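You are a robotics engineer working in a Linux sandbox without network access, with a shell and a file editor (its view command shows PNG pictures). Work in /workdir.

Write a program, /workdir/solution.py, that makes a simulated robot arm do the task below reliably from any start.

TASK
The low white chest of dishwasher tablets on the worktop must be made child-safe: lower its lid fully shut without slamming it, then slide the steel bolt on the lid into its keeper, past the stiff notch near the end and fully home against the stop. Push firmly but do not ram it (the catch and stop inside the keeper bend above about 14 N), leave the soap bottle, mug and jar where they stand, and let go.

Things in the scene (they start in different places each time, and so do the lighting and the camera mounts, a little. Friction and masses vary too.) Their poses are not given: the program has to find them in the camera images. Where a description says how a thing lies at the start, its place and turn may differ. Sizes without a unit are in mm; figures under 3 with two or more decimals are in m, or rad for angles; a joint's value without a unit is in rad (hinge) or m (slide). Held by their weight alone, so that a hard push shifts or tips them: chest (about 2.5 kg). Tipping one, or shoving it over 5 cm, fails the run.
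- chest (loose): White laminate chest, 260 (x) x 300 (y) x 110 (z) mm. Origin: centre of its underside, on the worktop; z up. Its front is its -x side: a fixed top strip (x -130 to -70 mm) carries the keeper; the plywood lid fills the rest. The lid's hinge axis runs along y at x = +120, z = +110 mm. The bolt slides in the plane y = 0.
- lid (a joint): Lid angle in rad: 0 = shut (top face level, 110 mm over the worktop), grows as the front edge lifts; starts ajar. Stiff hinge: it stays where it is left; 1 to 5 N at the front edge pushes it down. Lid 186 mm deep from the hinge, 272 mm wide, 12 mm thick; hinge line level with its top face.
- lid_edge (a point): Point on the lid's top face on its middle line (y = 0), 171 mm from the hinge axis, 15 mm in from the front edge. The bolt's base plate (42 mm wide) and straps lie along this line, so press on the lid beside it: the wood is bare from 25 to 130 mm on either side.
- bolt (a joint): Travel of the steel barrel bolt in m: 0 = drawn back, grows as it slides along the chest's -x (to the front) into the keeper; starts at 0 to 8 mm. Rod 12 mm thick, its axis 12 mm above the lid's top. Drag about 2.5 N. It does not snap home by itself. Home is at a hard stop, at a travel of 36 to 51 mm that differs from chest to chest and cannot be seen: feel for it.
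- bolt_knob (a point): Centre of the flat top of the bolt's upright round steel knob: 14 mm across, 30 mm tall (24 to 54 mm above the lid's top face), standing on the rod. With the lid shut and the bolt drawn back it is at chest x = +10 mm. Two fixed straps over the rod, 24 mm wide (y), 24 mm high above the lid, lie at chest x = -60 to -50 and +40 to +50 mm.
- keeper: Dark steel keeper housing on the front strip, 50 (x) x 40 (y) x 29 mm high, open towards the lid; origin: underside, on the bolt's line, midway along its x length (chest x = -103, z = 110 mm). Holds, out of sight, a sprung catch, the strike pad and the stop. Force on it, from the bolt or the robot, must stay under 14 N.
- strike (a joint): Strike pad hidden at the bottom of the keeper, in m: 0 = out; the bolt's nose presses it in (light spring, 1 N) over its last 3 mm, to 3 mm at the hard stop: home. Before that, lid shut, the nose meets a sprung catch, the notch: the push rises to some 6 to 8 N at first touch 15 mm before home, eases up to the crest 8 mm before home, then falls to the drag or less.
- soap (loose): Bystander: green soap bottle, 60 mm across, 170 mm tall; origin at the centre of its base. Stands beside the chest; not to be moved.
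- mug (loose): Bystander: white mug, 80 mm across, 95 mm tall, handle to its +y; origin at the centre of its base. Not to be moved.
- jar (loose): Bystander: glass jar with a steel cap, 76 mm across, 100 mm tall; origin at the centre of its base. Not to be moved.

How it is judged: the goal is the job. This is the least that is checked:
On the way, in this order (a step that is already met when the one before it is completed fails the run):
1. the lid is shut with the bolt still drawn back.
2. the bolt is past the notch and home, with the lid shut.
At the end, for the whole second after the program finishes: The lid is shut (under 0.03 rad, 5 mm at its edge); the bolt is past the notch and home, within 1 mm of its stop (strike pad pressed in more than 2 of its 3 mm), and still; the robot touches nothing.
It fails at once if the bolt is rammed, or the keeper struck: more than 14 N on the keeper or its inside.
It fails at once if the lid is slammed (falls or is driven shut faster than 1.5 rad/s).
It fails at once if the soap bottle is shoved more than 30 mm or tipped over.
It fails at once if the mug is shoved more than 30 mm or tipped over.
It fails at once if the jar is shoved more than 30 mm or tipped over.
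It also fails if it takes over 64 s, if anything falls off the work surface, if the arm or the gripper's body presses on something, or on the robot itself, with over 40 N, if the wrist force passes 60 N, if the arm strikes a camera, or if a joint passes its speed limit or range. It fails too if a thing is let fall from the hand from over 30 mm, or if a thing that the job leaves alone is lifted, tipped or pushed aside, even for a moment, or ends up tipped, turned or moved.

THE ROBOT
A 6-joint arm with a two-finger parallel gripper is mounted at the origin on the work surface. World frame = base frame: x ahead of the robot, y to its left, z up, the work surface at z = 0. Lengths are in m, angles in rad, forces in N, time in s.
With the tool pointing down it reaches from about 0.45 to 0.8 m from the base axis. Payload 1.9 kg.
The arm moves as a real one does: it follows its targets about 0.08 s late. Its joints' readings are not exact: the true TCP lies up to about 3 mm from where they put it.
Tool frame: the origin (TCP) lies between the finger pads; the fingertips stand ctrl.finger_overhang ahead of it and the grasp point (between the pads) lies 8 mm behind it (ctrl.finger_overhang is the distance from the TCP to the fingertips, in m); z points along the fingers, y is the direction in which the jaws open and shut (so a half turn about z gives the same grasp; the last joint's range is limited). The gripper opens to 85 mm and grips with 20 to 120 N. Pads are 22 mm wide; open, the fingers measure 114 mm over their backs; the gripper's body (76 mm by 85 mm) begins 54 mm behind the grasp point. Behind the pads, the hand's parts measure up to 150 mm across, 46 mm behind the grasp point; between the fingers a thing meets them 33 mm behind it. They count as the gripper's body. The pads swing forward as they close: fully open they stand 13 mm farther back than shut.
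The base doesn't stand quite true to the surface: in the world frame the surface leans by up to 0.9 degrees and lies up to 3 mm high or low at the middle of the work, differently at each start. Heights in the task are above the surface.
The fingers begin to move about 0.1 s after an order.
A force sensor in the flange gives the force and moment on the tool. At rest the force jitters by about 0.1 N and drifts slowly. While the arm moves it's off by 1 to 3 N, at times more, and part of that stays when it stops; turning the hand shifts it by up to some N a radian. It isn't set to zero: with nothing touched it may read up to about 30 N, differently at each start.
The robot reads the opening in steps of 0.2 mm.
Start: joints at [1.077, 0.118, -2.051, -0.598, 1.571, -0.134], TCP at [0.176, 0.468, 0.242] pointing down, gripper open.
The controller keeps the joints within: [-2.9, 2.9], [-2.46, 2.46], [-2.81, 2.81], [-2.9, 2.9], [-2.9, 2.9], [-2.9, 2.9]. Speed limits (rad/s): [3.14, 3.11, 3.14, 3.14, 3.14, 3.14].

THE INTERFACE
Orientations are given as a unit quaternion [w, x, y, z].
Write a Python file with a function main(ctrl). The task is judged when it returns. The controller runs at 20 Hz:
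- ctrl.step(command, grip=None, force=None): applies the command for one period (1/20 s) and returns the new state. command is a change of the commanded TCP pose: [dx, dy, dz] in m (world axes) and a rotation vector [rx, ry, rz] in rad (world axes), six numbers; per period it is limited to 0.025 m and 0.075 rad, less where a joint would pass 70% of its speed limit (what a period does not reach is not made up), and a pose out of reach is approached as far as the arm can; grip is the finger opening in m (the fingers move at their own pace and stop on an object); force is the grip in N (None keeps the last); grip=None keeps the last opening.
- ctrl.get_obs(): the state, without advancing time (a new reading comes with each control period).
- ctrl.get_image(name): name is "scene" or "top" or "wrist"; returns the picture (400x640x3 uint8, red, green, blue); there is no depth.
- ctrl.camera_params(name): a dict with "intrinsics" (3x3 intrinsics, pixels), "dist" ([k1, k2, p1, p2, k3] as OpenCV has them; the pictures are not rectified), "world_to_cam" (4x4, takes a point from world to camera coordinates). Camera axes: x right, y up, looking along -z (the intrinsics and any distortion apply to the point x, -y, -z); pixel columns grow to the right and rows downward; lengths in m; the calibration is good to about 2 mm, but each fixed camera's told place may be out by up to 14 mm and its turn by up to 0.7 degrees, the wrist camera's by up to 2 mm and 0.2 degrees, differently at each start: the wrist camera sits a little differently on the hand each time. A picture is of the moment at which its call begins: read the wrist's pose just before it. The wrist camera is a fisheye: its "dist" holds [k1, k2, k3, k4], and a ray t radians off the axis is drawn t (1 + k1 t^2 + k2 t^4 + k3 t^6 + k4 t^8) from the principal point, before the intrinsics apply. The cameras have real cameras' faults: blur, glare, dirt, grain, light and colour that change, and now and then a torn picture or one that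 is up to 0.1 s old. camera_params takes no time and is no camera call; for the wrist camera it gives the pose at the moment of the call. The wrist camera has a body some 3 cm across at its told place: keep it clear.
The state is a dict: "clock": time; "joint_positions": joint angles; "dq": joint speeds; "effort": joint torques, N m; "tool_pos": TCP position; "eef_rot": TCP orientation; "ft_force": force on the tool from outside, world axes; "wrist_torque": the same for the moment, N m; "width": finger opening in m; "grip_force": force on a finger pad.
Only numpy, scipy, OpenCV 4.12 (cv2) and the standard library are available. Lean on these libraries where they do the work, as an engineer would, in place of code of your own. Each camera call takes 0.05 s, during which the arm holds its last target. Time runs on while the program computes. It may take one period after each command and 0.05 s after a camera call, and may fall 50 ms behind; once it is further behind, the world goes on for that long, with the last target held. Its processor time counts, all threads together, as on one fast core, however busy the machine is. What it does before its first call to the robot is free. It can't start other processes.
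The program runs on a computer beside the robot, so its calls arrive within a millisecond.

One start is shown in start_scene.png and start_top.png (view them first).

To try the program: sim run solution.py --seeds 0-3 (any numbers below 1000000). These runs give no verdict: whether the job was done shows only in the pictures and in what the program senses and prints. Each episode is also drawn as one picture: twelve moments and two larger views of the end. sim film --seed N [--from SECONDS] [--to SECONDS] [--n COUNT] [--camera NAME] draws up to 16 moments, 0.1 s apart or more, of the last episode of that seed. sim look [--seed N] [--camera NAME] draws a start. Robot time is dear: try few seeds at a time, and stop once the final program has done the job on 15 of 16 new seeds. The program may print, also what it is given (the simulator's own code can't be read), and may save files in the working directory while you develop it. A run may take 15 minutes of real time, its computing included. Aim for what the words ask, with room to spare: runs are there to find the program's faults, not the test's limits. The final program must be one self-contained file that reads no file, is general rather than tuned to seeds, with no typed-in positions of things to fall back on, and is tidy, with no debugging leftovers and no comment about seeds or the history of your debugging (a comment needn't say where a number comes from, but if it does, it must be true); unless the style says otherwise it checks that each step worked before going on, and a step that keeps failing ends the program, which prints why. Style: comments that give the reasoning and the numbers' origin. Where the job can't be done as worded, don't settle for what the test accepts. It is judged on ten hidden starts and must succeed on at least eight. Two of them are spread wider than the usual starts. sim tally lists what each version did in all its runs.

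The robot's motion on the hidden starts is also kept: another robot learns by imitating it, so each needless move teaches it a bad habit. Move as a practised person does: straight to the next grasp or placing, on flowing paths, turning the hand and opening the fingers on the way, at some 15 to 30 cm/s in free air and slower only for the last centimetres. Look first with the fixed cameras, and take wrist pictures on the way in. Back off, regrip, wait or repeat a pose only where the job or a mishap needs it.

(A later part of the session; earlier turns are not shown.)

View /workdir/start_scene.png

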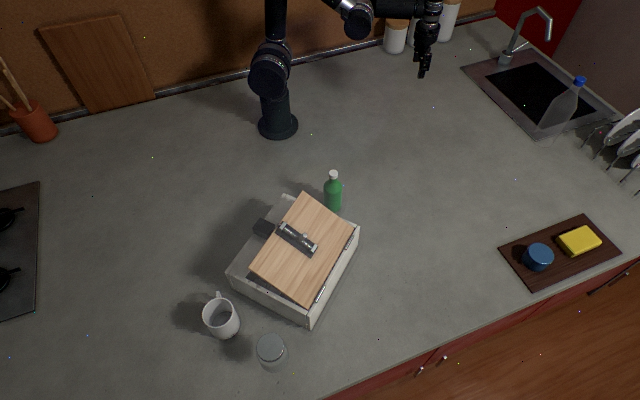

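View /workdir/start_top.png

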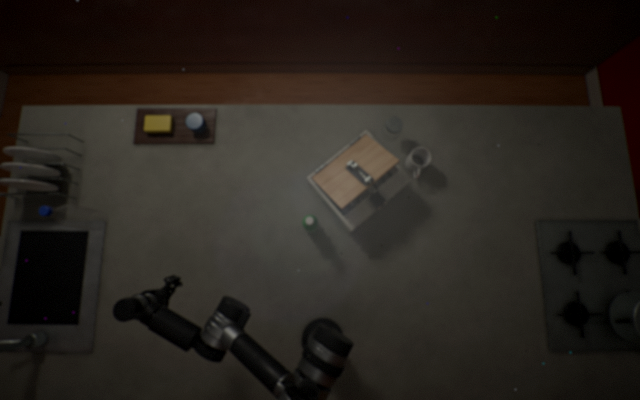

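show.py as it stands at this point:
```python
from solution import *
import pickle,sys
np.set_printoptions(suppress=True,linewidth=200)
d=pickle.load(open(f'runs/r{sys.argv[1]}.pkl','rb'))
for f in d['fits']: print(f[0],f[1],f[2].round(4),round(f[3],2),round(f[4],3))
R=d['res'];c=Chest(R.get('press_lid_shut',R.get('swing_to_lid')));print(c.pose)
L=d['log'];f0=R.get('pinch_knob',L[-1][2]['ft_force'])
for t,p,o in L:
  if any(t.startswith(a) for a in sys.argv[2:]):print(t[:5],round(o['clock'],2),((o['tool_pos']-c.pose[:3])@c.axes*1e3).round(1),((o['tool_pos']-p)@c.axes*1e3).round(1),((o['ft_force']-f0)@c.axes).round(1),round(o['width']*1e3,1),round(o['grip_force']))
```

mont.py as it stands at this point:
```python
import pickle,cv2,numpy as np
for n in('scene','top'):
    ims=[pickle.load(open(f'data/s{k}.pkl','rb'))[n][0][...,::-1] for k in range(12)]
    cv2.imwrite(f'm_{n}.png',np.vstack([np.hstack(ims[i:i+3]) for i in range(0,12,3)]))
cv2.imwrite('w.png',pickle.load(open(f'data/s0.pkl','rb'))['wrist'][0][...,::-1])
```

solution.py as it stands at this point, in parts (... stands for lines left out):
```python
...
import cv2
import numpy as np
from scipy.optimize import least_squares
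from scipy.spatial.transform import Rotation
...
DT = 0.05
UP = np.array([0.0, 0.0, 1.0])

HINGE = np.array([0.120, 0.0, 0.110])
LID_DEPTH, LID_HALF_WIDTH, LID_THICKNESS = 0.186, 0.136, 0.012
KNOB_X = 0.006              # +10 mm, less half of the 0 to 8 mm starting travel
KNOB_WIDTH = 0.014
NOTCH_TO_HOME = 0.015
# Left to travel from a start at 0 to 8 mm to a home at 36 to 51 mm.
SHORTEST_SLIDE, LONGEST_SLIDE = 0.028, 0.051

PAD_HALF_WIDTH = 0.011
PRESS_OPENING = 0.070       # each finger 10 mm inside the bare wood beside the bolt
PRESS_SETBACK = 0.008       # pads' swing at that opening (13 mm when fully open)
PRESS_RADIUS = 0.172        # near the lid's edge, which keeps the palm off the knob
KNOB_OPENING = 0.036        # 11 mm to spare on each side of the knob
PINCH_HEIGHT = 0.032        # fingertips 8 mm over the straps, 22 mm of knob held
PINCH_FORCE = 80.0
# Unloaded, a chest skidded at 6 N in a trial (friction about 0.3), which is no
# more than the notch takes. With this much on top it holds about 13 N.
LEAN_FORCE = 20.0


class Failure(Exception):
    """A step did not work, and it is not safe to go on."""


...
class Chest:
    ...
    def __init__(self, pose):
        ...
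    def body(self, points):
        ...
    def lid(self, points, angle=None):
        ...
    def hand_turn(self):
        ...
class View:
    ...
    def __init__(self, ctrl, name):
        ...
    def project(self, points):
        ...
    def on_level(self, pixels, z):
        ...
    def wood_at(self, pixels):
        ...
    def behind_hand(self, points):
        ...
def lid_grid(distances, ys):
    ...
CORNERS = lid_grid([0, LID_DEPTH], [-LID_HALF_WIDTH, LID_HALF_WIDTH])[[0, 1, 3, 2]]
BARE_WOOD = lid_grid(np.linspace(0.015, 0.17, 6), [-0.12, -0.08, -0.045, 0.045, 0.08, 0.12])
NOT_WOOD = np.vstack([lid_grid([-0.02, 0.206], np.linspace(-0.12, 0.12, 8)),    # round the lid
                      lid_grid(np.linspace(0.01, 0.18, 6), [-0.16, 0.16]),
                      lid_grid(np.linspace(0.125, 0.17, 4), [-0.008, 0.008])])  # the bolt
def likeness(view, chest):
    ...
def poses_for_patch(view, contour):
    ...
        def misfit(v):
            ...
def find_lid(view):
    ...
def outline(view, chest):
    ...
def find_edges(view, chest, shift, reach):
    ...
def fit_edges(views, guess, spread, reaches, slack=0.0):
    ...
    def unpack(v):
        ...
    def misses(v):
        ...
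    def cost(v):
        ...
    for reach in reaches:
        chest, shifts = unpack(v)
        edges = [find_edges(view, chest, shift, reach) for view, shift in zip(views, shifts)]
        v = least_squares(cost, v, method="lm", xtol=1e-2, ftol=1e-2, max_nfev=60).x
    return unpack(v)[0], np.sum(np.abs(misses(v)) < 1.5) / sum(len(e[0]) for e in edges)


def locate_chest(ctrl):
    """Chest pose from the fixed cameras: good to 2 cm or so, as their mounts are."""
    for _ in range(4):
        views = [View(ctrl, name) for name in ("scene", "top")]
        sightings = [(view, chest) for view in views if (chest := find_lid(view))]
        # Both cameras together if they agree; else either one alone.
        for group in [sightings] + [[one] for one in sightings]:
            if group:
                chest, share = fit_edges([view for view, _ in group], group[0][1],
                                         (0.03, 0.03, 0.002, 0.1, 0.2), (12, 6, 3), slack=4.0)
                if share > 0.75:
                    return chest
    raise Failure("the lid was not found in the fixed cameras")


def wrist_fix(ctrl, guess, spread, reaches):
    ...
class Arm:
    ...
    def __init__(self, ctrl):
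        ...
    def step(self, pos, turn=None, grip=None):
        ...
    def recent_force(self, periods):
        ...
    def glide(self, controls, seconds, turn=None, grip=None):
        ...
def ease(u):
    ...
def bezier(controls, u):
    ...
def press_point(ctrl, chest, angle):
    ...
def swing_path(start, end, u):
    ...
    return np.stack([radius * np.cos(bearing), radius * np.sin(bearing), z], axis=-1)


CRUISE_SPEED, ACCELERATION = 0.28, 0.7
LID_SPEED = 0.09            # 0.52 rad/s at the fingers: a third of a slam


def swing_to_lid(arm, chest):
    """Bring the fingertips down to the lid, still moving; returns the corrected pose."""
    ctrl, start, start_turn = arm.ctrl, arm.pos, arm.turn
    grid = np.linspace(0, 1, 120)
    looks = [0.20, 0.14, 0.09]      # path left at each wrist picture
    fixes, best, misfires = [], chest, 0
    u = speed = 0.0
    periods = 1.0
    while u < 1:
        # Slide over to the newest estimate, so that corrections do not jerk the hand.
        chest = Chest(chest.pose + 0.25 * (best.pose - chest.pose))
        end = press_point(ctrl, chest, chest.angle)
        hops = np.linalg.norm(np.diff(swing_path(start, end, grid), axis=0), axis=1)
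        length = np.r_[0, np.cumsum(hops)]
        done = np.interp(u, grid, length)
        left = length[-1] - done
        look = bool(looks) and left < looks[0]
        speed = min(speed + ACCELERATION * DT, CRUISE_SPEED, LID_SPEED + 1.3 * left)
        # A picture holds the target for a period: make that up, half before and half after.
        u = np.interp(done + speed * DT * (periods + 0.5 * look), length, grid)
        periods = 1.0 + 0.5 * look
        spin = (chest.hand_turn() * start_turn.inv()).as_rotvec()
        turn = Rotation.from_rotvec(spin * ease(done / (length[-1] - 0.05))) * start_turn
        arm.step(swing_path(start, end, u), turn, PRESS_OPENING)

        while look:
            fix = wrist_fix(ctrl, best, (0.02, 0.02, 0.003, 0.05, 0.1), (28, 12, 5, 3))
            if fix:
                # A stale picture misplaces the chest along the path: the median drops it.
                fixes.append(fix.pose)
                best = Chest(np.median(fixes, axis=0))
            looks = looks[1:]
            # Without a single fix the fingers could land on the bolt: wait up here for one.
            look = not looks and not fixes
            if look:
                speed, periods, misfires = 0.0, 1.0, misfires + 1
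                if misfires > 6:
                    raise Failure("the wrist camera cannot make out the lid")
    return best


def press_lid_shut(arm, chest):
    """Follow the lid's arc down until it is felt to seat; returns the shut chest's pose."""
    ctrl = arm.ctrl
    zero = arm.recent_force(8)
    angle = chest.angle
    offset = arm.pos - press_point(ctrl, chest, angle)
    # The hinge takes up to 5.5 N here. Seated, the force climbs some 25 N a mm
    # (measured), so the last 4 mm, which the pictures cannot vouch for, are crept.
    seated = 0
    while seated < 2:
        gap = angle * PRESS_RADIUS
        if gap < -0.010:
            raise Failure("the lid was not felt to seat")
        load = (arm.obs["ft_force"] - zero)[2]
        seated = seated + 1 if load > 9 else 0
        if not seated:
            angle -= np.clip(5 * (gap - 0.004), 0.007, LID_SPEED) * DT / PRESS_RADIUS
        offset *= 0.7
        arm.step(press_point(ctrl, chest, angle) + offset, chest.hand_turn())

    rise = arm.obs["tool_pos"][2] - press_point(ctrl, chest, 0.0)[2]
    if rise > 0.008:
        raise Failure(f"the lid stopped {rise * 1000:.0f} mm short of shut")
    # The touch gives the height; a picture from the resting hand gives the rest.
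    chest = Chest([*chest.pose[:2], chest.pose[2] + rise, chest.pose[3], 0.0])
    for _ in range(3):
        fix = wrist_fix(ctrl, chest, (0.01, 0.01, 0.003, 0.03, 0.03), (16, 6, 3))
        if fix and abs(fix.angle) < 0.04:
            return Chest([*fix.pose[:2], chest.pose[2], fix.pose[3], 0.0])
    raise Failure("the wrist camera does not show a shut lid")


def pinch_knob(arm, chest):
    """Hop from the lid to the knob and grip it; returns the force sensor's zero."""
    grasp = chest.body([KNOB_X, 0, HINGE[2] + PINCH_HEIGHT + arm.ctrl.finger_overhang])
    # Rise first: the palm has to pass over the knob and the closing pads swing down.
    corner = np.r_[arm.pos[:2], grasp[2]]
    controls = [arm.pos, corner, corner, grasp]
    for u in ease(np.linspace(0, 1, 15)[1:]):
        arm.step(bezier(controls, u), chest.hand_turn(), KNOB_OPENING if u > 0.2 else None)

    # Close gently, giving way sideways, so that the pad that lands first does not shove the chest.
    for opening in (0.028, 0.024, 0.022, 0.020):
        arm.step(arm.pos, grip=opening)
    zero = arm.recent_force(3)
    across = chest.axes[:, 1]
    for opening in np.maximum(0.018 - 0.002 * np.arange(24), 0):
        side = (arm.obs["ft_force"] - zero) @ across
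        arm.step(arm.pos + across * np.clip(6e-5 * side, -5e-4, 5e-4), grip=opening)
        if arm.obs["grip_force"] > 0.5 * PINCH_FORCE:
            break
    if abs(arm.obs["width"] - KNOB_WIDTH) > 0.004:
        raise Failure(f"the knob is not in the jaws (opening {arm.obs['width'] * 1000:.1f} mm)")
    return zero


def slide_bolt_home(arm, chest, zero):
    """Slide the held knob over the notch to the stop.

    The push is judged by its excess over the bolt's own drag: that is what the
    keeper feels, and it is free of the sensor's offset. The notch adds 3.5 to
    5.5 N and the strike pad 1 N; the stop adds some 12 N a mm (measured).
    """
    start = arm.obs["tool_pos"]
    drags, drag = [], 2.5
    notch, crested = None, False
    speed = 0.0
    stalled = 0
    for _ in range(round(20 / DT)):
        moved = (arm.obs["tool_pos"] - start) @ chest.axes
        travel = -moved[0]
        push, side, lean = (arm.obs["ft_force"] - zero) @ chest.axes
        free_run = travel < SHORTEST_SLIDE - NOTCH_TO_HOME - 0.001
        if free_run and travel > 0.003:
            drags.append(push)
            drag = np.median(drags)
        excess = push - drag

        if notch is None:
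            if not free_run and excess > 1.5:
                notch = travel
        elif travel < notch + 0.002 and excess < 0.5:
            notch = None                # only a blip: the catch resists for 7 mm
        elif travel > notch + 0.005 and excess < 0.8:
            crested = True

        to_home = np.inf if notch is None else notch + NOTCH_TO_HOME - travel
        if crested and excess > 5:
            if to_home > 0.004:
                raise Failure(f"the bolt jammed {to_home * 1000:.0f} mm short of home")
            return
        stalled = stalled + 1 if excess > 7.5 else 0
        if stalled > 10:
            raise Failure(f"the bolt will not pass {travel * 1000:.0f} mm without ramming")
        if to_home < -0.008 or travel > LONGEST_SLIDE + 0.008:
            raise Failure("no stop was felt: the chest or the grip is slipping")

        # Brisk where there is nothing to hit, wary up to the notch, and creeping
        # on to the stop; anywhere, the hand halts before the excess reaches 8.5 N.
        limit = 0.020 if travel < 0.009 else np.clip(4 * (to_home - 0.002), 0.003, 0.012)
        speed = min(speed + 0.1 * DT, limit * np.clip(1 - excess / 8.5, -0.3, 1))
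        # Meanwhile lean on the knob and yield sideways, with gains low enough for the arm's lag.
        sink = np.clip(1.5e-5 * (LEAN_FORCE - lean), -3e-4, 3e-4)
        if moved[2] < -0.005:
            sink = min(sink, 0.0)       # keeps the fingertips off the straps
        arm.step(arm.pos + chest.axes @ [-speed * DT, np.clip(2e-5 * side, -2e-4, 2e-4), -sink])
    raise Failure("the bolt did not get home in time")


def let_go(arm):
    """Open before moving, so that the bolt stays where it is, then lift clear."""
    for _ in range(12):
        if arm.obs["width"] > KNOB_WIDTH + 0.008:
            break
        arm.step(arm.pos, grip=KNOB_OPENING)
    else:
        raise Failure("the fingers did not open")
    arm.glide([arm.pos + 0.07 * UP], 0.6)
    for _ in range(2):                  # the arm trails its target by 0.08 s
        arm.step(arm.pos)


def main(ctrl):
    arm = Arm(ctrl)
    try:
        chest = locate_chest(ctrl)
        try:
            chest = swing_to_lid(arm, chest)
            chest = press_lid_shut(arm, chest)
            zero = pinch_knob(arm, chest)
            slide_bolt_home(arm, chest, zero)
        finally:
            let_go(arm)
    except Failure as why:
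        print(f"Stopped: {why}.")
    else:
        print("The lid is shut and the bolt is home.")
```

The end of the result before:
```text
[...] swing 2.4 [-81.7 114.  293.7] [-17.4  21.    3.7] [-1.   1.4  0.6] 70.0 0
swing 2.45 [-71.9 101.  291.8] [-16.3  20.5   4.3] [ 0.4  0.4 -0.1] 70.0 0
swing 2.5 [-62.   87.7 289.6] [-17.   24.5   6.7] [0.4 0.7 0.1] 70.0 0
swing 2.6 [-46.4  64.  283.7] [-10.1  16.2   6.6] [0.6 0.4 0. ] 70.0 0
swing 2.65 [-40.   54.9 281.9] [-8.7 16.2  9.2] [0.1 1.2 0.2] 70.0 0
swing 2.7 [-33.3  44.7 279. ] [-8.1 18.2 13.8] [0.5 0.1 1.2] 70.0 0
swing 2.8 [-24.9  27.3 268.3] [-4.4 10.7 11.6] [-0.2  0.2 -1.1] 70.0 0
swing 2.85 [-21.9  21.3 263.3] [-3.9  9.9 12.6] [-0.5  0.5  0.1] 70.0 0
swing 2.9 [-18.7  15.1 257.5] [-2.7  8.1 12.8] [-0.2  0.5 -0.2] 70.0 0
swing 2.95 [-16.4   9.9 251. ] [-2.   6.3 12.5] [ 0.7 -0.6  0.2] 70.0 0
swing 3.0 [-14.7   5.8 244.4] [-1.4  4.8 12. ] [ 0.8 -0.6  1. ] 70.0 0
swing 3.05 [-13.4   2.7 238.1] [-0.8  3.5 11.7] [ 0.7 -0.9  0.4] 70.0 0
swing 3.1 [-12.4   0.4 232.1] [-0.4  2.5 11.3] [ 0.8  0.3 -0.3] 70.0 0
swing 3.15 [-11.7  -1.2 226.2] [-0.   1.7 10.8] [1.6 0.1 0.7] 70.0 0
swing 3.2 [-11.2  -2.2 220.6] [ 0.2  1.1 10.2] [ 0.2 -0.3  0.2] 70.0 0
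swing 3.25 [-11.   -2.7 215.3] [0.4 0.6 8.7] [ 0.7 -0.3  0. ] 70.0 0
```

```bash
cd /workdir; python3 - <<'E'
s=open('solution.py').read()
def rep(a,b):
    global s
    assert s.count(a)==1,a
    s=s.replace(a,b)
rep('''    # The hinge takes up to 5.5 N here. Seated, the force climbs some 25 N a mm
    # (measured), so the last 4 mm, which the pictures cannot vouch for, are crept.
''','''    # The hinge takes up to 5.5 N here. Seated, the force climbs some 25 N a mm
    # (measured), so the last 4 mm, which the pictures cannot vouch for, are crept.
    # Higher up the bar is raised, so that the knock of first touch does not count.
''')
rep("seated + 1 if load > 9 else 0","seated + 1 if load > (10 if gap < 0.012 else 18) else 0")
rep("np.clip(5 * (gap - 0.004), 0.007, LID_SPEED)","np.clip(6 * (gap - 0.0025), 0.009, LID_SPEED)")
rep('''    if abs(arm.obs["width"] - KNOB_WIDTH) > 0.004:
''','''    # Under this grip the pads give, and the opening reads about 3 mm less than the knob.
    if not KNOB_WIDTH - 0.007 < arm.obs["width"] < KNOB_WIDTH + 0.003:
''')
rep("np.clip(4 * (to_home - 0.002), 0.003, 0.012)","np.clip(4 * (to_home - 0.003), 0.0035, 0.012)")
rep('''        sink = np.clip(1.5e-5 * (LEAN_FORCE - lean), -3e-4, 3e-4)
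''','''        sink = np.clip((4e-5 if free_run else 1.5e-5) * (LEAN_FORCE - lean), -6e-4, 6e-4)
''')
rep('''        arm.step(arm.pos + chest.axes @ [-speed * DT, np.clip(2e-5 * side, -2e-4, 2e-4), -sink])
''','''        # Leaning bends the arm backwards about 0.7 times as far as up (measured): allow for it.
        advance = speed * DT + 0.7 * sink * free_run
        arm.step(arm.pos + chest.axes @ [-advance, np.clip(2e-5 * side, -2e-4, 2e-4), -sink])
''')
rep('''    """Open before moving, so that the bolt stays where it is, then lift clear."""
''','''    """Ease off, open, and only then lift clear, so that the bolt stays where it is."""
    # Leaning winds the arm up by several mm, which would spring loose as the pads part.
    # Most of it is taken back; all of it might pull on the bolt.
    unwind = 0.7 * (arm.obs["tool_pos"] - arm.pos)
    for _ in range(5):
        arm.step(arm.pos + unwind / 5)
''')
open('solution.py','w').write(s)
E
cat > summ.py <<'E'
from solution import *
import pickle,sys
np.set_printoptions(suppress=True,linewidth=200)
import matplotlib; matplotlib.use('Agg'); import matplotlib.pyplot as plt
E
python3 -c "import matplotlib" ; cat > summ.py <<'E'
from solution import *
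import pickle,sys
np.set_printoptions(suppress=True,linewidth=220)
class F:
    def __init__(s,p): s.p=p
    def get_obs(s): return s.p[3]
    def camera_params(s,n): return s.p[2]
    def get_image(s,n): return s.p[4]
tiles=[]
for k in range(int(sys.argv[1]),int(sys.argv[2])+1):
    d=pickle.load(open(f'runs/r{k}.pkl','rb'));R=d['res'];L=d['log']
    if 'pinch_knob' not in R: print(k,'INCOMPLETE',list(R),[(f[0],round(f[3],2)) for f in d['fits']]);continue
    c=Chest(R['press_lid_shut']);z=R['pinch_knob']
    tag=np.array([l[0] for l in L]);P=np.array([(l[2]['tool_pos']-c.pose[:3])@c.axes for l in L])*1e3;Fo=np.array([(l[2]['ft_force']-z)@c.axes for l in L]);T=np.array([l[2]['clock'] for l in L])
    e,q=fit_edges([View(F(d['pics'][-1]),'wrist')],c,(.01,.01,.003,.03,.03),(16,6,3))
    sl=tag=='slide_bolt_home';lg=tag=='let_go';pr=tag=='press_lid_shut';pk=tag=='pinch_knob'
    sw=R['swing_to_lid']
    print(k,'pose',sw.round(2),'coarse',((R['locate_chest']-sw)*1e3).round(),'shut-swing',((c.pose-sw)[:4]*1e3).round(1),'q',[round(float(f[3]),2) for f in d['fits']])
    print('   T',T[-1].round(1),'lidF',Fo[pr,2].max().round(1),'hopF',np.abs(Fo[pk][5:]).max(0).round(1),'travel',(P[sl][0,0]-P[sl][-1,0]).round(1),'push max',Fo[sl|lg,0].max().round(1),'letgo min',Fo[lg,0].min().round(1),'side',np.abs(Fo[sl,1]).max().round(1),'y',P[sl][0,1].round(1),'dz',(P[sl][-1,2]-P[sl][0,2]).round(1),'chest moved',((e.pose-c.pose)[:3]@c.axes*1e3).round(1),'lid',e.angle.round(3))
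    im=np.full((260,480,3),255,np.uint8);m=sl|lg;x=P[sl][0,0]-P[m,0]
    for f in range(-5,25,5): cv2.line(im,(0,200-f*8),(480,200-f*8),(210,210,210) if f else (0,0,0))
    for t in range(0,60,10): cv2.line(im,(10+t*8,0),(10+t*8,260),(210,210,210))
    for j,col in((2,(255,120,0)),(1,(0,170,0)),(0,(0,0,255))): cv2.polylines(im,[np.c_[10+x*8,200-Fo[m,j]*8].astype(np.int32)],False,col,1,cv2.LINE_AA)
    cv2.putText(im,str(k),(5,20),0,.6,(0,0,0),2)
    tiles.append(np.hstack([im,cv2.resize(d['pics'][-1][4][60:320,150:470,::-1],(320,260))]))
if len(tiles)%2: tiles.append(tiles[0]*0)
cv2.imwrite('w.png',np.vstack([np.hstack(tiles[i:i+2]) for i in range(0,len(tiles),2)]))
E
cat solution.py wrap.py > dbg.py; for s in 4 7 9 10; do sim run dbg.py --seeds $s | grep -v drawn; done; python3 summ.py 1 4; python3 show.py 1 let|tail -24;python3 show.py 2 let|tail -24
```

View /workdir/w.png

```text
seed 4: ran (13.3 s)
  peaks (forces smoothed over 0.04 s; joint_speed as a share of its limit): {'wrist_N': 22.49, 'joint_speed': 0.19}
  printed:
    The lid is shut and the bolt is home.
    run 1
1 run
seed 7: ran (11.8 s)
  peaks (forces smoothed over 0.04 s; joint_speed as a share of its limit): {'wrist_N': 20.62, 'joint_speed': 0.19}
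  printed:
    The lid is shut and the bolt is home.
    run 2
1 run
seed 9: ran (14.0 s)
  peaks (forces smoothed over 0.04 s; joint_speed as a share of its limit): {'wrist_N': 22.39, 'joint_speed': 0.22}
  printed:
    The lid is shut and the bolt is home.
    run 3
1 run
seed 10: ran (11.85 s)
  peaks (forces smoothed over 0.04 s; joint_speed as a share of its limit): {'wrist_N': 21.25, 'joint_speed': 0.21}
  printed:
    The lid is shut and the bolt is home.
    run 4
1 run
1 pose [ 0.58  0.01 -0.   -0.01  0.69] coarse [-10.   1.   2.  -1.  -3.] shut-swing [-0.4  1.1  3.4  3.1] q [0.98, 1.0, 1.0, 0.96, 0.87]
   T 11.9 lidF 19.3 hopF [2.2 1.8 1.3] travel 44.5 push max 11.5 letgo min -0.3 side 9.2 y -0.1 dz 0.0 chest moved [ 0.1 -0.1 -2.3] lid 0.007
2 pose [0.56 0.19 0.   0.03 0.55] coarse [-7.  4. -2.  2. -1.] shut-swing [-1.4  4.3  0.4 -3.4] q [0.97, 1.0, 1.0, 0.97, 1.0]
   T 10.4 lidF 16.6 hopF [2.7 6.2 8.6] travel 32.5 push max 8.3 letgo min -0.2 side 7.6 y -1.7 dz -0.4 chest moved [0.3 0.5 0.7] lid 0.002
3 pose [ 0.52 -0.15 -0.   -0.26  0.61] coarse [ -6.   5.   1.   6. -20.] shut-swing [-1.3 -0.2  0.5  9.4] q [1.0, 1.0, 1.0, 1.0, 0.91]
   T 12.6 lidF 20.0 hopF [2.6 4.1 1.3] travel 45.7 push max 11.6 letgo min -0.6 side 5.1 y 1.6 dz 0.0 chest moved [ 0.9  0.2 -0.4] lid 0.009
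4 pose [ 0.54 -0.04 -0.   -0.42  0.37] coarse [  9.   3.   4.  -1. -50.] shut-swing [-0.2  2.8  3.4 -0.1] q [1.0, 1.0, 1.0, 1.0, 0.93]
   T 10.4 lidF 18.5 hopF [3.  3.4 3. ] travel 33.2 push max 10.4 letgo min -1.3 side 5.6 y -0.6 dz 0.1 chest moved [ 1.   0.9 -1.9] lid 0.014
[ 0.58391236  0.00633274  0.00162036 -0.0075551   0.        ]
let_g 10.8 [-38.8  -0.1 152.4] [4.2 2.7 5.7] [ 8.9 -0.2 16.6] 11.1 80
let_g 10.85 [-38.8  -0.1 152.5] [3.5 2.2 4.8] [ 8.4  0.3 12.6] 11.1 80
let_g 10.9 [-39.   -0.1 152.5] [2.7 1.8 3.9] [10.7  0.2 12.7] 11.1 80
let_g 10.95 [-39.   -0.1 152.6] [2.  1.4 3.1] [11.5  0.1  8.5] 11.1 79
let_g 11.0 [-39.   -0.1 152.7] [1.3 0.9 2.3] [10.2 -0.1  5.4] 11.1 79
let_g 11.05 [-39.   -0.1 152.7] [1.3 0.9 2.3] [ 8.1 -0.   4.2] 11.1 79
let_g 11.1 [-39.   -0.1 152.7] [1.3 0.9 2.3] [7.6 0.  3.9] 11.1 79
let_g 11.15 [-39.4  -0.1 152.3] [0.9 1.  1.9] [1.1 0.5 0.1] 17.1 0
let_g 11.2 [-39.9  -0.  151.8] [0.4 1.  1.4] [ 0.5  0.2 -0.2] 24.4 0
let_g 11.25 [-40.1  -0.  151.6] [ 0.2  1.1 -0.2] [0.4 0.5 0.3] 31.8 0
let_g 11.3 [-40.8   0.1 151.3] [-0.5  1.1 -4.3] [ 0.   0.2 -0.3] 35.9 0
let_g 11.35 [-41.9   0.3 152.1] [-1.6  1.3 -9.3] [-0.3 -0.1 -1.5] 36.1 0
let_g 11.4 [-42.5   0.4 155.7] [ -2.2   1.5 -12.8] [ 0.2  0.4 -2. ] 36.1 0
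let_g 11.45 [-42.3   0.4 162.1] [ -2.    1.5 -14.7] [ 0.9  0.8 -1.3] 36.1 0
let_g 11.5 [-41.9   0.4 170.1] [ -1.7   1.4 -15.3] [ 1.7 -0.1 -1.4] 36.1 0
let_g 11.55 [-41.6   0.3 179.1] [ -1.3   1.4 -15. ] [ 0.3  0.2 -0.9] 36.1 0
let_g 11.6 [-41.3   0.3 188.3] [ -1.    1.4 -14. ] [ 0.1  0.1 -1.2] 36.1 0
let_g 11.65 [-41.1   0.3 197.2] [ -0.8   1.3 -12.2] [ 0.7  0.3 -0.3] 36.1 0
let_g 11.7 [-40.8   0.2 205.5] [-0.6  1.3 -9.7] [ 0.3  0.1 -0.4] 36.1 0
let_g 11.75 [-40.6   0.2 212.5] [-0.3  1.3 -6.5] [0.4 0.4 0.2] 36.1 0
let_g 11.8 [-40.4   0.2 217.8] [-0.1  1.3 -2.6] [0.7 0.2 0.9] 36.1 0
let_g 11.85 [-40.1   0.2 221. ] [0.1 1.2 0.6] [ 0.2 -0.3  1.1] 36.1 0
let_g 11.9 [-40.1   0.2 221.8] [0.2 1.2 1.4] [ 0.3 -0.3  0.4] 36.1 0
[0.56002909 0.19134409 0.00282342 0.02434317 0.        ]
let_g 9.3 [-27.2  -2.  151.1] [ 4.4 -1.5  3.7] [ 8.1  0.9 17.2] 11.3 80
let_g 9.35 [-27.2  -2.  151.1] [ 3.6 -1.3  3.1] [ 8.2  1.  16.3] 11.3 79
let_g 9.4 [-27.2  -2.  151.1] [ 2.9 -1.   2.5] [ 7.9  0.9 15.2] 11.3 79
let_g 9.45 [-27.2  -2.  151.1] [ 2.2 -0.8  1.9] [ 6.2  0.8 15.1] 11.3 79
let_g 9.5 [-27.2  -2.  151.1] [ 1.5 -0.5  1.3] [ 2.6 -0.  15.3] 11.3 79
let_g 9.55 [-27.1  -2.  151.1] [ 1.6 -0.5  1.3] [ 1.7  0.  14.1] 11.3 79
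let_g 9.6 [-27.1  -2.  151.1] [ 1.7 -0.5  1.3] [ 1.3  0.1 14. ] 11.3 79
let_g 9.65 [-27.6  -2.  150.5] [ 1.2 -0.5  0.7] [ 0.2  1.2 -0.5] 17.3 0
let_g 9.7 [-28.1  -2.2 149.9] [ 0.6 -0.7  0.1] [ 0.4  0.1 -0. ] 24.6 0
let_g 9.75 [-28.3  -2.2 149.8] [ 0.5 -0.7 -1.4] [0.2 0.4 0.5] 32.0 0
let_g 9.8 [-28.9  -2.3 149.5] [-0.1 -0.8 -5.5] [ 0.7  0.2 -0.2] 35.9 0
let_g 9.85 [-30.2  -2.6 150.1] [ -1.5  -1.1 -10.7] [ 0.9  0.1 -1.2] 36.1 0
let_g 9.9 [-31.   -2.8 153.6] [ -2.3  -1.2 -14.4] [ 0.7  0.1 -1.6] 36.1 0
let_g 9.95 [-30.9  -2.7 160. ] [ -2.1  -1.2 -16.1] [ 0.6  0.2 -0.3] 36.1 0
let_g 10.0 [-30.5  -2.6 168.2] [ -1.7  -1.1 -16.5] [ 1.   1.3 -0.4] 36.1 0
let_g 10.05 [-30.1  -2.6 177.3] [ -1.3  -1.  -16.2] [ 0.4  0.8 -0.7] 36.1 0
let_g 10.1 [-29.8  -2.5 186.5] [ -1.   -1.  -15.2] [-0.2  1.  -0.7] 36.1 0
let_g 10.15 [-29.5  -2.4 195.4] [ -0.8  -0.9 -13.4] [ 0.2  0.  -1. ] 36.1 0
let_g 10.2 [-29.3  -2.4 203.6] [ -0.5  -0.9 -11. ] [ 0.1  0.3 -0.9] 36.1 0
let_g 10.25 [-29.1  -2.4 210.6] [-0.3 -0.8 -7.8] [0.1 0.9 0.2] 36.1 0
let_g 10.3 [-28.8  -2.3 216. ] [-0.1 -0.8 -3.8] [0.3 0.9 0.8] 36.1 0
let_g 10.35 [-28.6  -2.3 219.2] [ 0.2 -0.7 -0.6] [ 0.3  0.8 -0.3] 36.1 0
let_g 10.4 [-28.5  -2.2 220.2] [ 0.3 -0.7  0.4] [-0.1  0.4  0.4] 36.1 0
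Traceback (most recent call last):
  File "<string>", line 1, in <module>
    import matplotlib
ModuleNotFoundError: No module named 'matplotlib'
```

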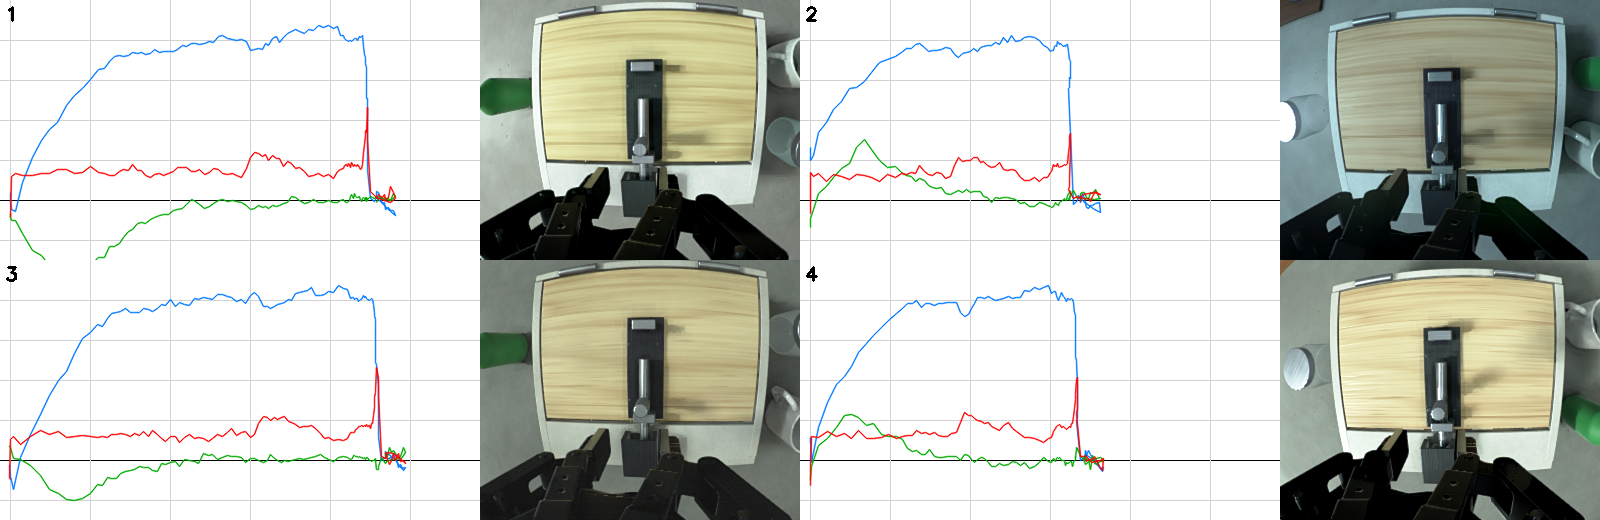

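```bash
cd /workdir; python3 - <<'E'
s=open('solution.py').read()
def rep(a,b):
    global s
    assert s.count(a)==1,a
    s=s.replace(a,b)
rep('''it holds about 13 N.
LEAN_FORCE = 20.0''','''it holds about 12 N.
LEAN_FORCE = 15.0''')
rep("6 * (gap - 0.0025)","6 * (gap - 0.003)")
rep('''        if fix and abs(fix.angle) < 0.04:
            return Chest([*fix.pose[:2], chest.pose[2], fix.pose[3], 0.0])
    raise Failure("the wrist camera does not show a shut lid")
''','''        if fix:
            if fix.angle > 0.06:
                raise Failure("the lid is blocked and still stands open")
            return Chest([*fix.pose[:2], chest.pose[2], fix.pose[3], 0.0])
    return chest                # the fixes on the way in are good enough for the open jaws
''')
a=s.index("def slide_bolt_home"); b=s.index("def let_go")
s=s[:a]+'''def find_notch(travels, pushes):
    """Travel at which the push first stepped up and stayed up, or None.

    The notch was measured to add as little as 2 N, with 0.4 N of noise on each
    reading, so the mean over 3 mm ahead is set against the mean over 3 mm behind.
    """
    pitch, window = 0.00025, 12
    grid = np.arange(EARLIEST_NOTCH - 0.005, travels[-1], pitch)
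    if len(grid) < 2 * window:
        return None
    profile = np.interp(grid, np.maximum.accumulate(travels), pushes)
    rise = np.correlate(profile, np.repeat([-1, 1], window) / window, "valid")
    if rise.max() < 1.2:
        return None
    first = np.argmax(rise >= 1.2)
    return grid[first + np.argmax(rise[first:first + window]) + window]


def slide_bolt_home(arm, chest, zero):
    """Slide the held knob over the notch and up to the stop.

    The push is judged by its excess over the bolt's own drag: that is what the
    keeper feels, and it is free of the sensor's offset. The notch adds at most
    5.5 N and the strike pad 1 N; the stop adds some 10 N a mm (measured).
    """
    start = arm.obs["tool_pos"]
    travels, pushes, drags = [], [], []
    drag, speed, stalled, crested = 2.5, 0.0, 0, False
    for _ in range(round(25 / DT)):
        moved = (arm.obs["tool_pos"] - start) @ chest.axes
        travel = -moved[0]
        push, side, lean = (arm.obs["ft_force"] - zero) @ chest.axes
        travels.append(travel)
        pushes.append(push)
        free_run = travel < EARLIEST_NOTCH - 0.002
        if free_run and travel > 0.003:
            drags.append(push)
            drag = np.median(drags)
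        excess = push - drag

        # Home is a firm resistance, 15 mm after the notch, with a lull in between.
        notch = find_notch(travels, pushes)
        to_home = np.inf if notch is None else notch + NOTCH_TO_HOME - travel
        crested = to_home < 0.009 and (crested or excess < 1.0)
        if crested and to_home < 0.003 and min(pushes[-2:]) - drag > 3.5:
            return
        stalled = stalled + 1 if excess > 7 else 0
        if stalled > 10:
            raise Failure(f"the bolt will not pass {travel * 1000:.0f} mm without ramming")
        if to_home < -0.010 or travel > LONGEST_SLIDE + 0.008:
            raise Failure("no stop was felt: the chest or the grip is slipping")

        # Brisk where there is nothing to hit, wary through the notch, creeping on to
        # the stop; and anywhere, slowing to a halt as the excess nears 8 N.
        limit = 0.020 if travel < 0.009 else np.clip(4 * (to_home - 0.0025), 0.0035, 0.012)
        speed = min(speed + 0.1 * DT, limit * np.clip(1 - excess / 8, -0.3, 1))
        # Meanwhile lean on the knob and yield sideways. The arm gives about 0.3 mm a N
        # (measured), so this takes out an eighth of the error each period, and less
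        # once the catch may be near, to keep the push steady.
        gain = 4e-5 if free_run else 1.5e-5
        sink = np.clip(gain * (LEAN_FORCE - lean), -6e-4, 6e-4)
        if moved[2] < -0.005:
            sink = min(sink, 0.0)       # keeps the fingertips off the straps
        # Leaning bends the arm backwards about 0.7 times as far as up (measured).
        advance = speed * DT + 0.7 * sink * free_run
        arm.step(arm.pos + chest.axes @ [-advance, np.clip(gain * side, -4e-4, 4e-4), -sink])
    raise Failure("the bolt did not get home in time")


'''+s[b:]
rep('''# Left to travel from a start at 0 to 8 mm to a home at 36 to 51 mm.
SHORTEST_SLIDE, LONGEST_SLIDE = 0.028, 0.051
''','''# From a start at 0 to 8 mm to a home at 36 to 51 mm there are 28 to 51 mm to slide.
EARLIEST_NOTCH, LONGEST_SLIDE = 0.028 - NOTCH_TO_HOME, 0.051
''')
open('solution.py','w').write(s)
E
cat > stress.py <<'E'
from solution import *
import pickle,glob,time
np.set_printoptions(suppress=True,linewidth=220)
rng=np.random.default_rng(0)
class F:
    def __init__(s,p,f=lambda i:i): s.p=p;s.f=f
    def get_obs(s): return s.p[3]
    def camera_params(s,n): return s.p[2]
    def get_image(s,n): return s.f(s.p[4])
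gain=lambda g,n=0,col=(1,1,1):lambda i:np.clip(i*g*np.array(col)+rng.normal(0,n,i.shape),0,255).astype(np.uint8)
conds={'plain':gain(1),'x1.5':gain(1.5),'x2':gain(2),'dark':gain(.3,4),'warm':gain(1,3,(1.15,1,.75)),'cold':gain(1,3,(.8,1,1.2))}
for name,f in conds.items():
    out=[]
    for k in range(12):
        d=pickle.load(open(f'data/s{k}.pkl','rb'))
        class C:
            def __init__(s,f,kill=''):s.f=f;s.kill=kill
            def get_obs(s):return d['obs']
            def camera_params(s,n):return d[n+'_p']
            def get_image(s,n):return s.f(d[n][0])*np.uint8(n!=s.kill)
        ref=locate_chest(C(gain(1))).pose
        for kill in ('','top','scene') if name=='plain' else ('',):
            try: e=locate_chest(C(f,kill)).pose-ref; out.append('%s%d/%d/%d'%(kill[:1],np.hypot(*e[:2])*1e3,e[3]*100,e[4]*100))
            except Failure: out.append(kill[:1]+'FAIL')
    print(name,*out)
for name,f in conds.items():
    ok=bad=none=0
    for r in sorted(glob.glob('runs/*')):
        d=pickle.load(open(r,'rb'));ref=d['res']['swing_to_lid']
        for p in [p for p in d['pics'] if p[0]=='swing_to_lid']:
            for _ in range(4):
                g=Chest(ref+rng.uniform(-1,1,5)*[.022,.022,.004,.04,.15])
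                c=wrist_fix(F(p,f),g,(0.02, 0.02, 0.003, 0.05, 0.1), (28, 12, 5, 3))
                if c is None: none+=1
                elif np.linalg.norm(c.lid([.172,0,0])-Chest(ref).lid([.172,0,0]))<.007: ok+=1
                else: bad+=1;print((c.pose-ref).round(3))
    print(name,ok,bad,none)
for r in sorted(glob.glob('runs/*')):
    d=pickle.load(open(r,'rb'));c=Chest(d['res']['press_lid_shut']);L=[l[2] for l in d['log'] if l[0]=='slide_bolt_home']
    t=[-(o['tool_pos']-L[0]['tool_pos'])@c.axes[:,0] for o in L];p=[o['ft_force']@c.axes[:,0] for o in L]
    print(r,(t[-1]-find_notch(t,p))*1e3)
E
python3 stress.py
```

```text
plain 0/0/0 t3/0/5 s9/0/-2 0/0/0 t4/0/2 s25/0/1 0/0/0 t7/0/-13 s22/0/-1 0/0/0 t4/0/0 s10/0/0 0/0/0 t2/0/4 s5/0/0 0/0/0 t3/1/0 s3/-1/0 0/0/0 t6/0/-5 s5/0/1 0/0/0 t4/0/1 s6/0/0 0/0/0 t13/-1/-13 s2/0/2 0/0/0 t0/0/0 sFAIL 0/0/0 t5/0/0 s12/0/0 0/0/0 t14/0/-20 s10/0/0
x1.5 FAIL FAIL 0/0/-1 FAIL 4/0/1 FAIL 0/0/0 0/0/0 3/0/2 FAIL 5/0/1 15/0/-20
x2 16/0/0 18/1/6 FAIL FAIL FAIL 3/0/3 FAIL FAIL 3/0/-20 FAIL 10/0/2 FAIL
dark 2/0/1 0/0/0 1/0/0 0/0/0 0/0/0 0/0/0 0/0/0 1/0/0 0/0/0 2/0/4 1/0/0 0/0/0
warm 2/0/5 6/0/1 0/0/0 0/0/0 1/0/-1 3/0/-2 0/0/0 0/0/0 0/0/0 0/0/0 3/0/-1 10/0/-17
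cold 2/0/0 0/0/0 0/0/0 0/0/0 0/0/0 2/0/0 0/0/0 0/0/0 0/0/0 2/0/4 1/0/0 0/0/0
plain 60 0 0
x1.5 60 0 0
[-0.007  0.002  0.     0.011 -0.005]
[-0.007  0.002  0.     0.013 -0.003]
x2 7 2 51
dark 60 0 0
warm 60 0 0
cold 60 0 0
runs/r0.pkl 14.360398329534418
runs/r1.pkl 14.728024083569283
runs/r2.pkl 14.26585087818575
runs/r3.pkl 14.402734075513457
runs/r4.pkl 14.44141994255433
```

```bash
cd /workdir; cat > t5.py <<'E'
from solution import *
import pickle
np.set_printoptions(suppress=True,linewidth=220)
ims=[]
for g in (1.5,2):
  for k in range(12):
    d=pickle.load(open(f'data/s{k}.pkl','rb'))
    class C:
        def __init__(s,g):s.g=g
        def get_obs(s):return d['obs']
        def camera_params(s,n):return d[n+'_p']
        def get_image(s,n):return np.clip(d[n][0]*float(s.g),0,255).astype(np.uint8)
    ref=locate_chest(C(1));v=View(C(g),'scene');c=find_lid(v)
    r=c and fit_edges([v],c,(0.03, 0.03, 0.002, 0.1, 0.2), (12, 6, 3), slack=4.0)
    print(g,k,c and ((c.pose-ref.pose).round(3),likeness(v,c),(r[0].pose-ref.pose).round(3),r[1]))
    sl=np.s_[120:340,180:480]
    ims.append(np.hstack([C(g).get_image('scene')[sl][...,::-1],cv2.cvtColor(np.clip(v.wood*600+50,0,255).astype(np.uint8),cv2.COLOR_GRAY2BGR)[sl]]))
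cv2.imwrite('w.png',np.vstack([np.hstack(ims[i:i+3]) for i in range(0,24,3)]))
E
python3 t5.py
```

View /workdir/w.png

```text
1.5 0 None
1.5 1 None
1.5 2 (array([ 0.011, -0.   ,  0.001, -0.155, -0.28 ]), np.float64(0.9722222222222222), array([ 0.007, -0.003,  0.001,  0.004, -0.167]), np.float64(1.0))
1.5 3 None
1.5 4 (array([-0.004,  0.001,  0.   , -0.021, -0.069]), np.float64(0.9583333333333333), array([-0.004,  0.001,  0.   ,  0.002,  0.017]), np.float64(0.921875))
1.5 5 None
1.5 6 (array([ 0.006,  0.003,  0.   , -0.026,  0.001]), np.float64(0.9444444444444444), array([ 0.006,  0.001,  0.   , -0.002, -0.047]), np.float64(0.9375))
1.5 7 (array([-0.002,  0.006, -0.001,  0.011, -0.024]), np.float64(1.0), array([ 0.   ,  0.003, -0.   , -0.001,  0.019]), np.float64(1.0))
1.5 8 None
1.5 9 None
1.5 10 (array([-0.002,  0.006, -0.001, -0.013,  0.07 ]), np.float64(1.0), array([ 0.002,  0.005, -0.001,  0.001,  0.011]), np.float64(1.0))
1.5 11 (array([ 0.009, -0.011,  0.001,  0.009, -0.187]), np.float64(1.0), array([ 0.012, -0.009,  0.001, -0.007, -0.207]), np.float64(0.921875))
2 0 None
2 1 None
2 2 None
2 3 None
2 4 None
2 5 None
2 6 None
2 7 None
2 8 None
2 9 None
2 10 None
2 11 (array([ 0.01 , -0.013,  0.001, -0.017, -0.096]), np.float64(0.9166666666666667), array([ 0.01 , -0.01 ,  0.001, -0.011, -0.232]), np.float64(0.875))
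```

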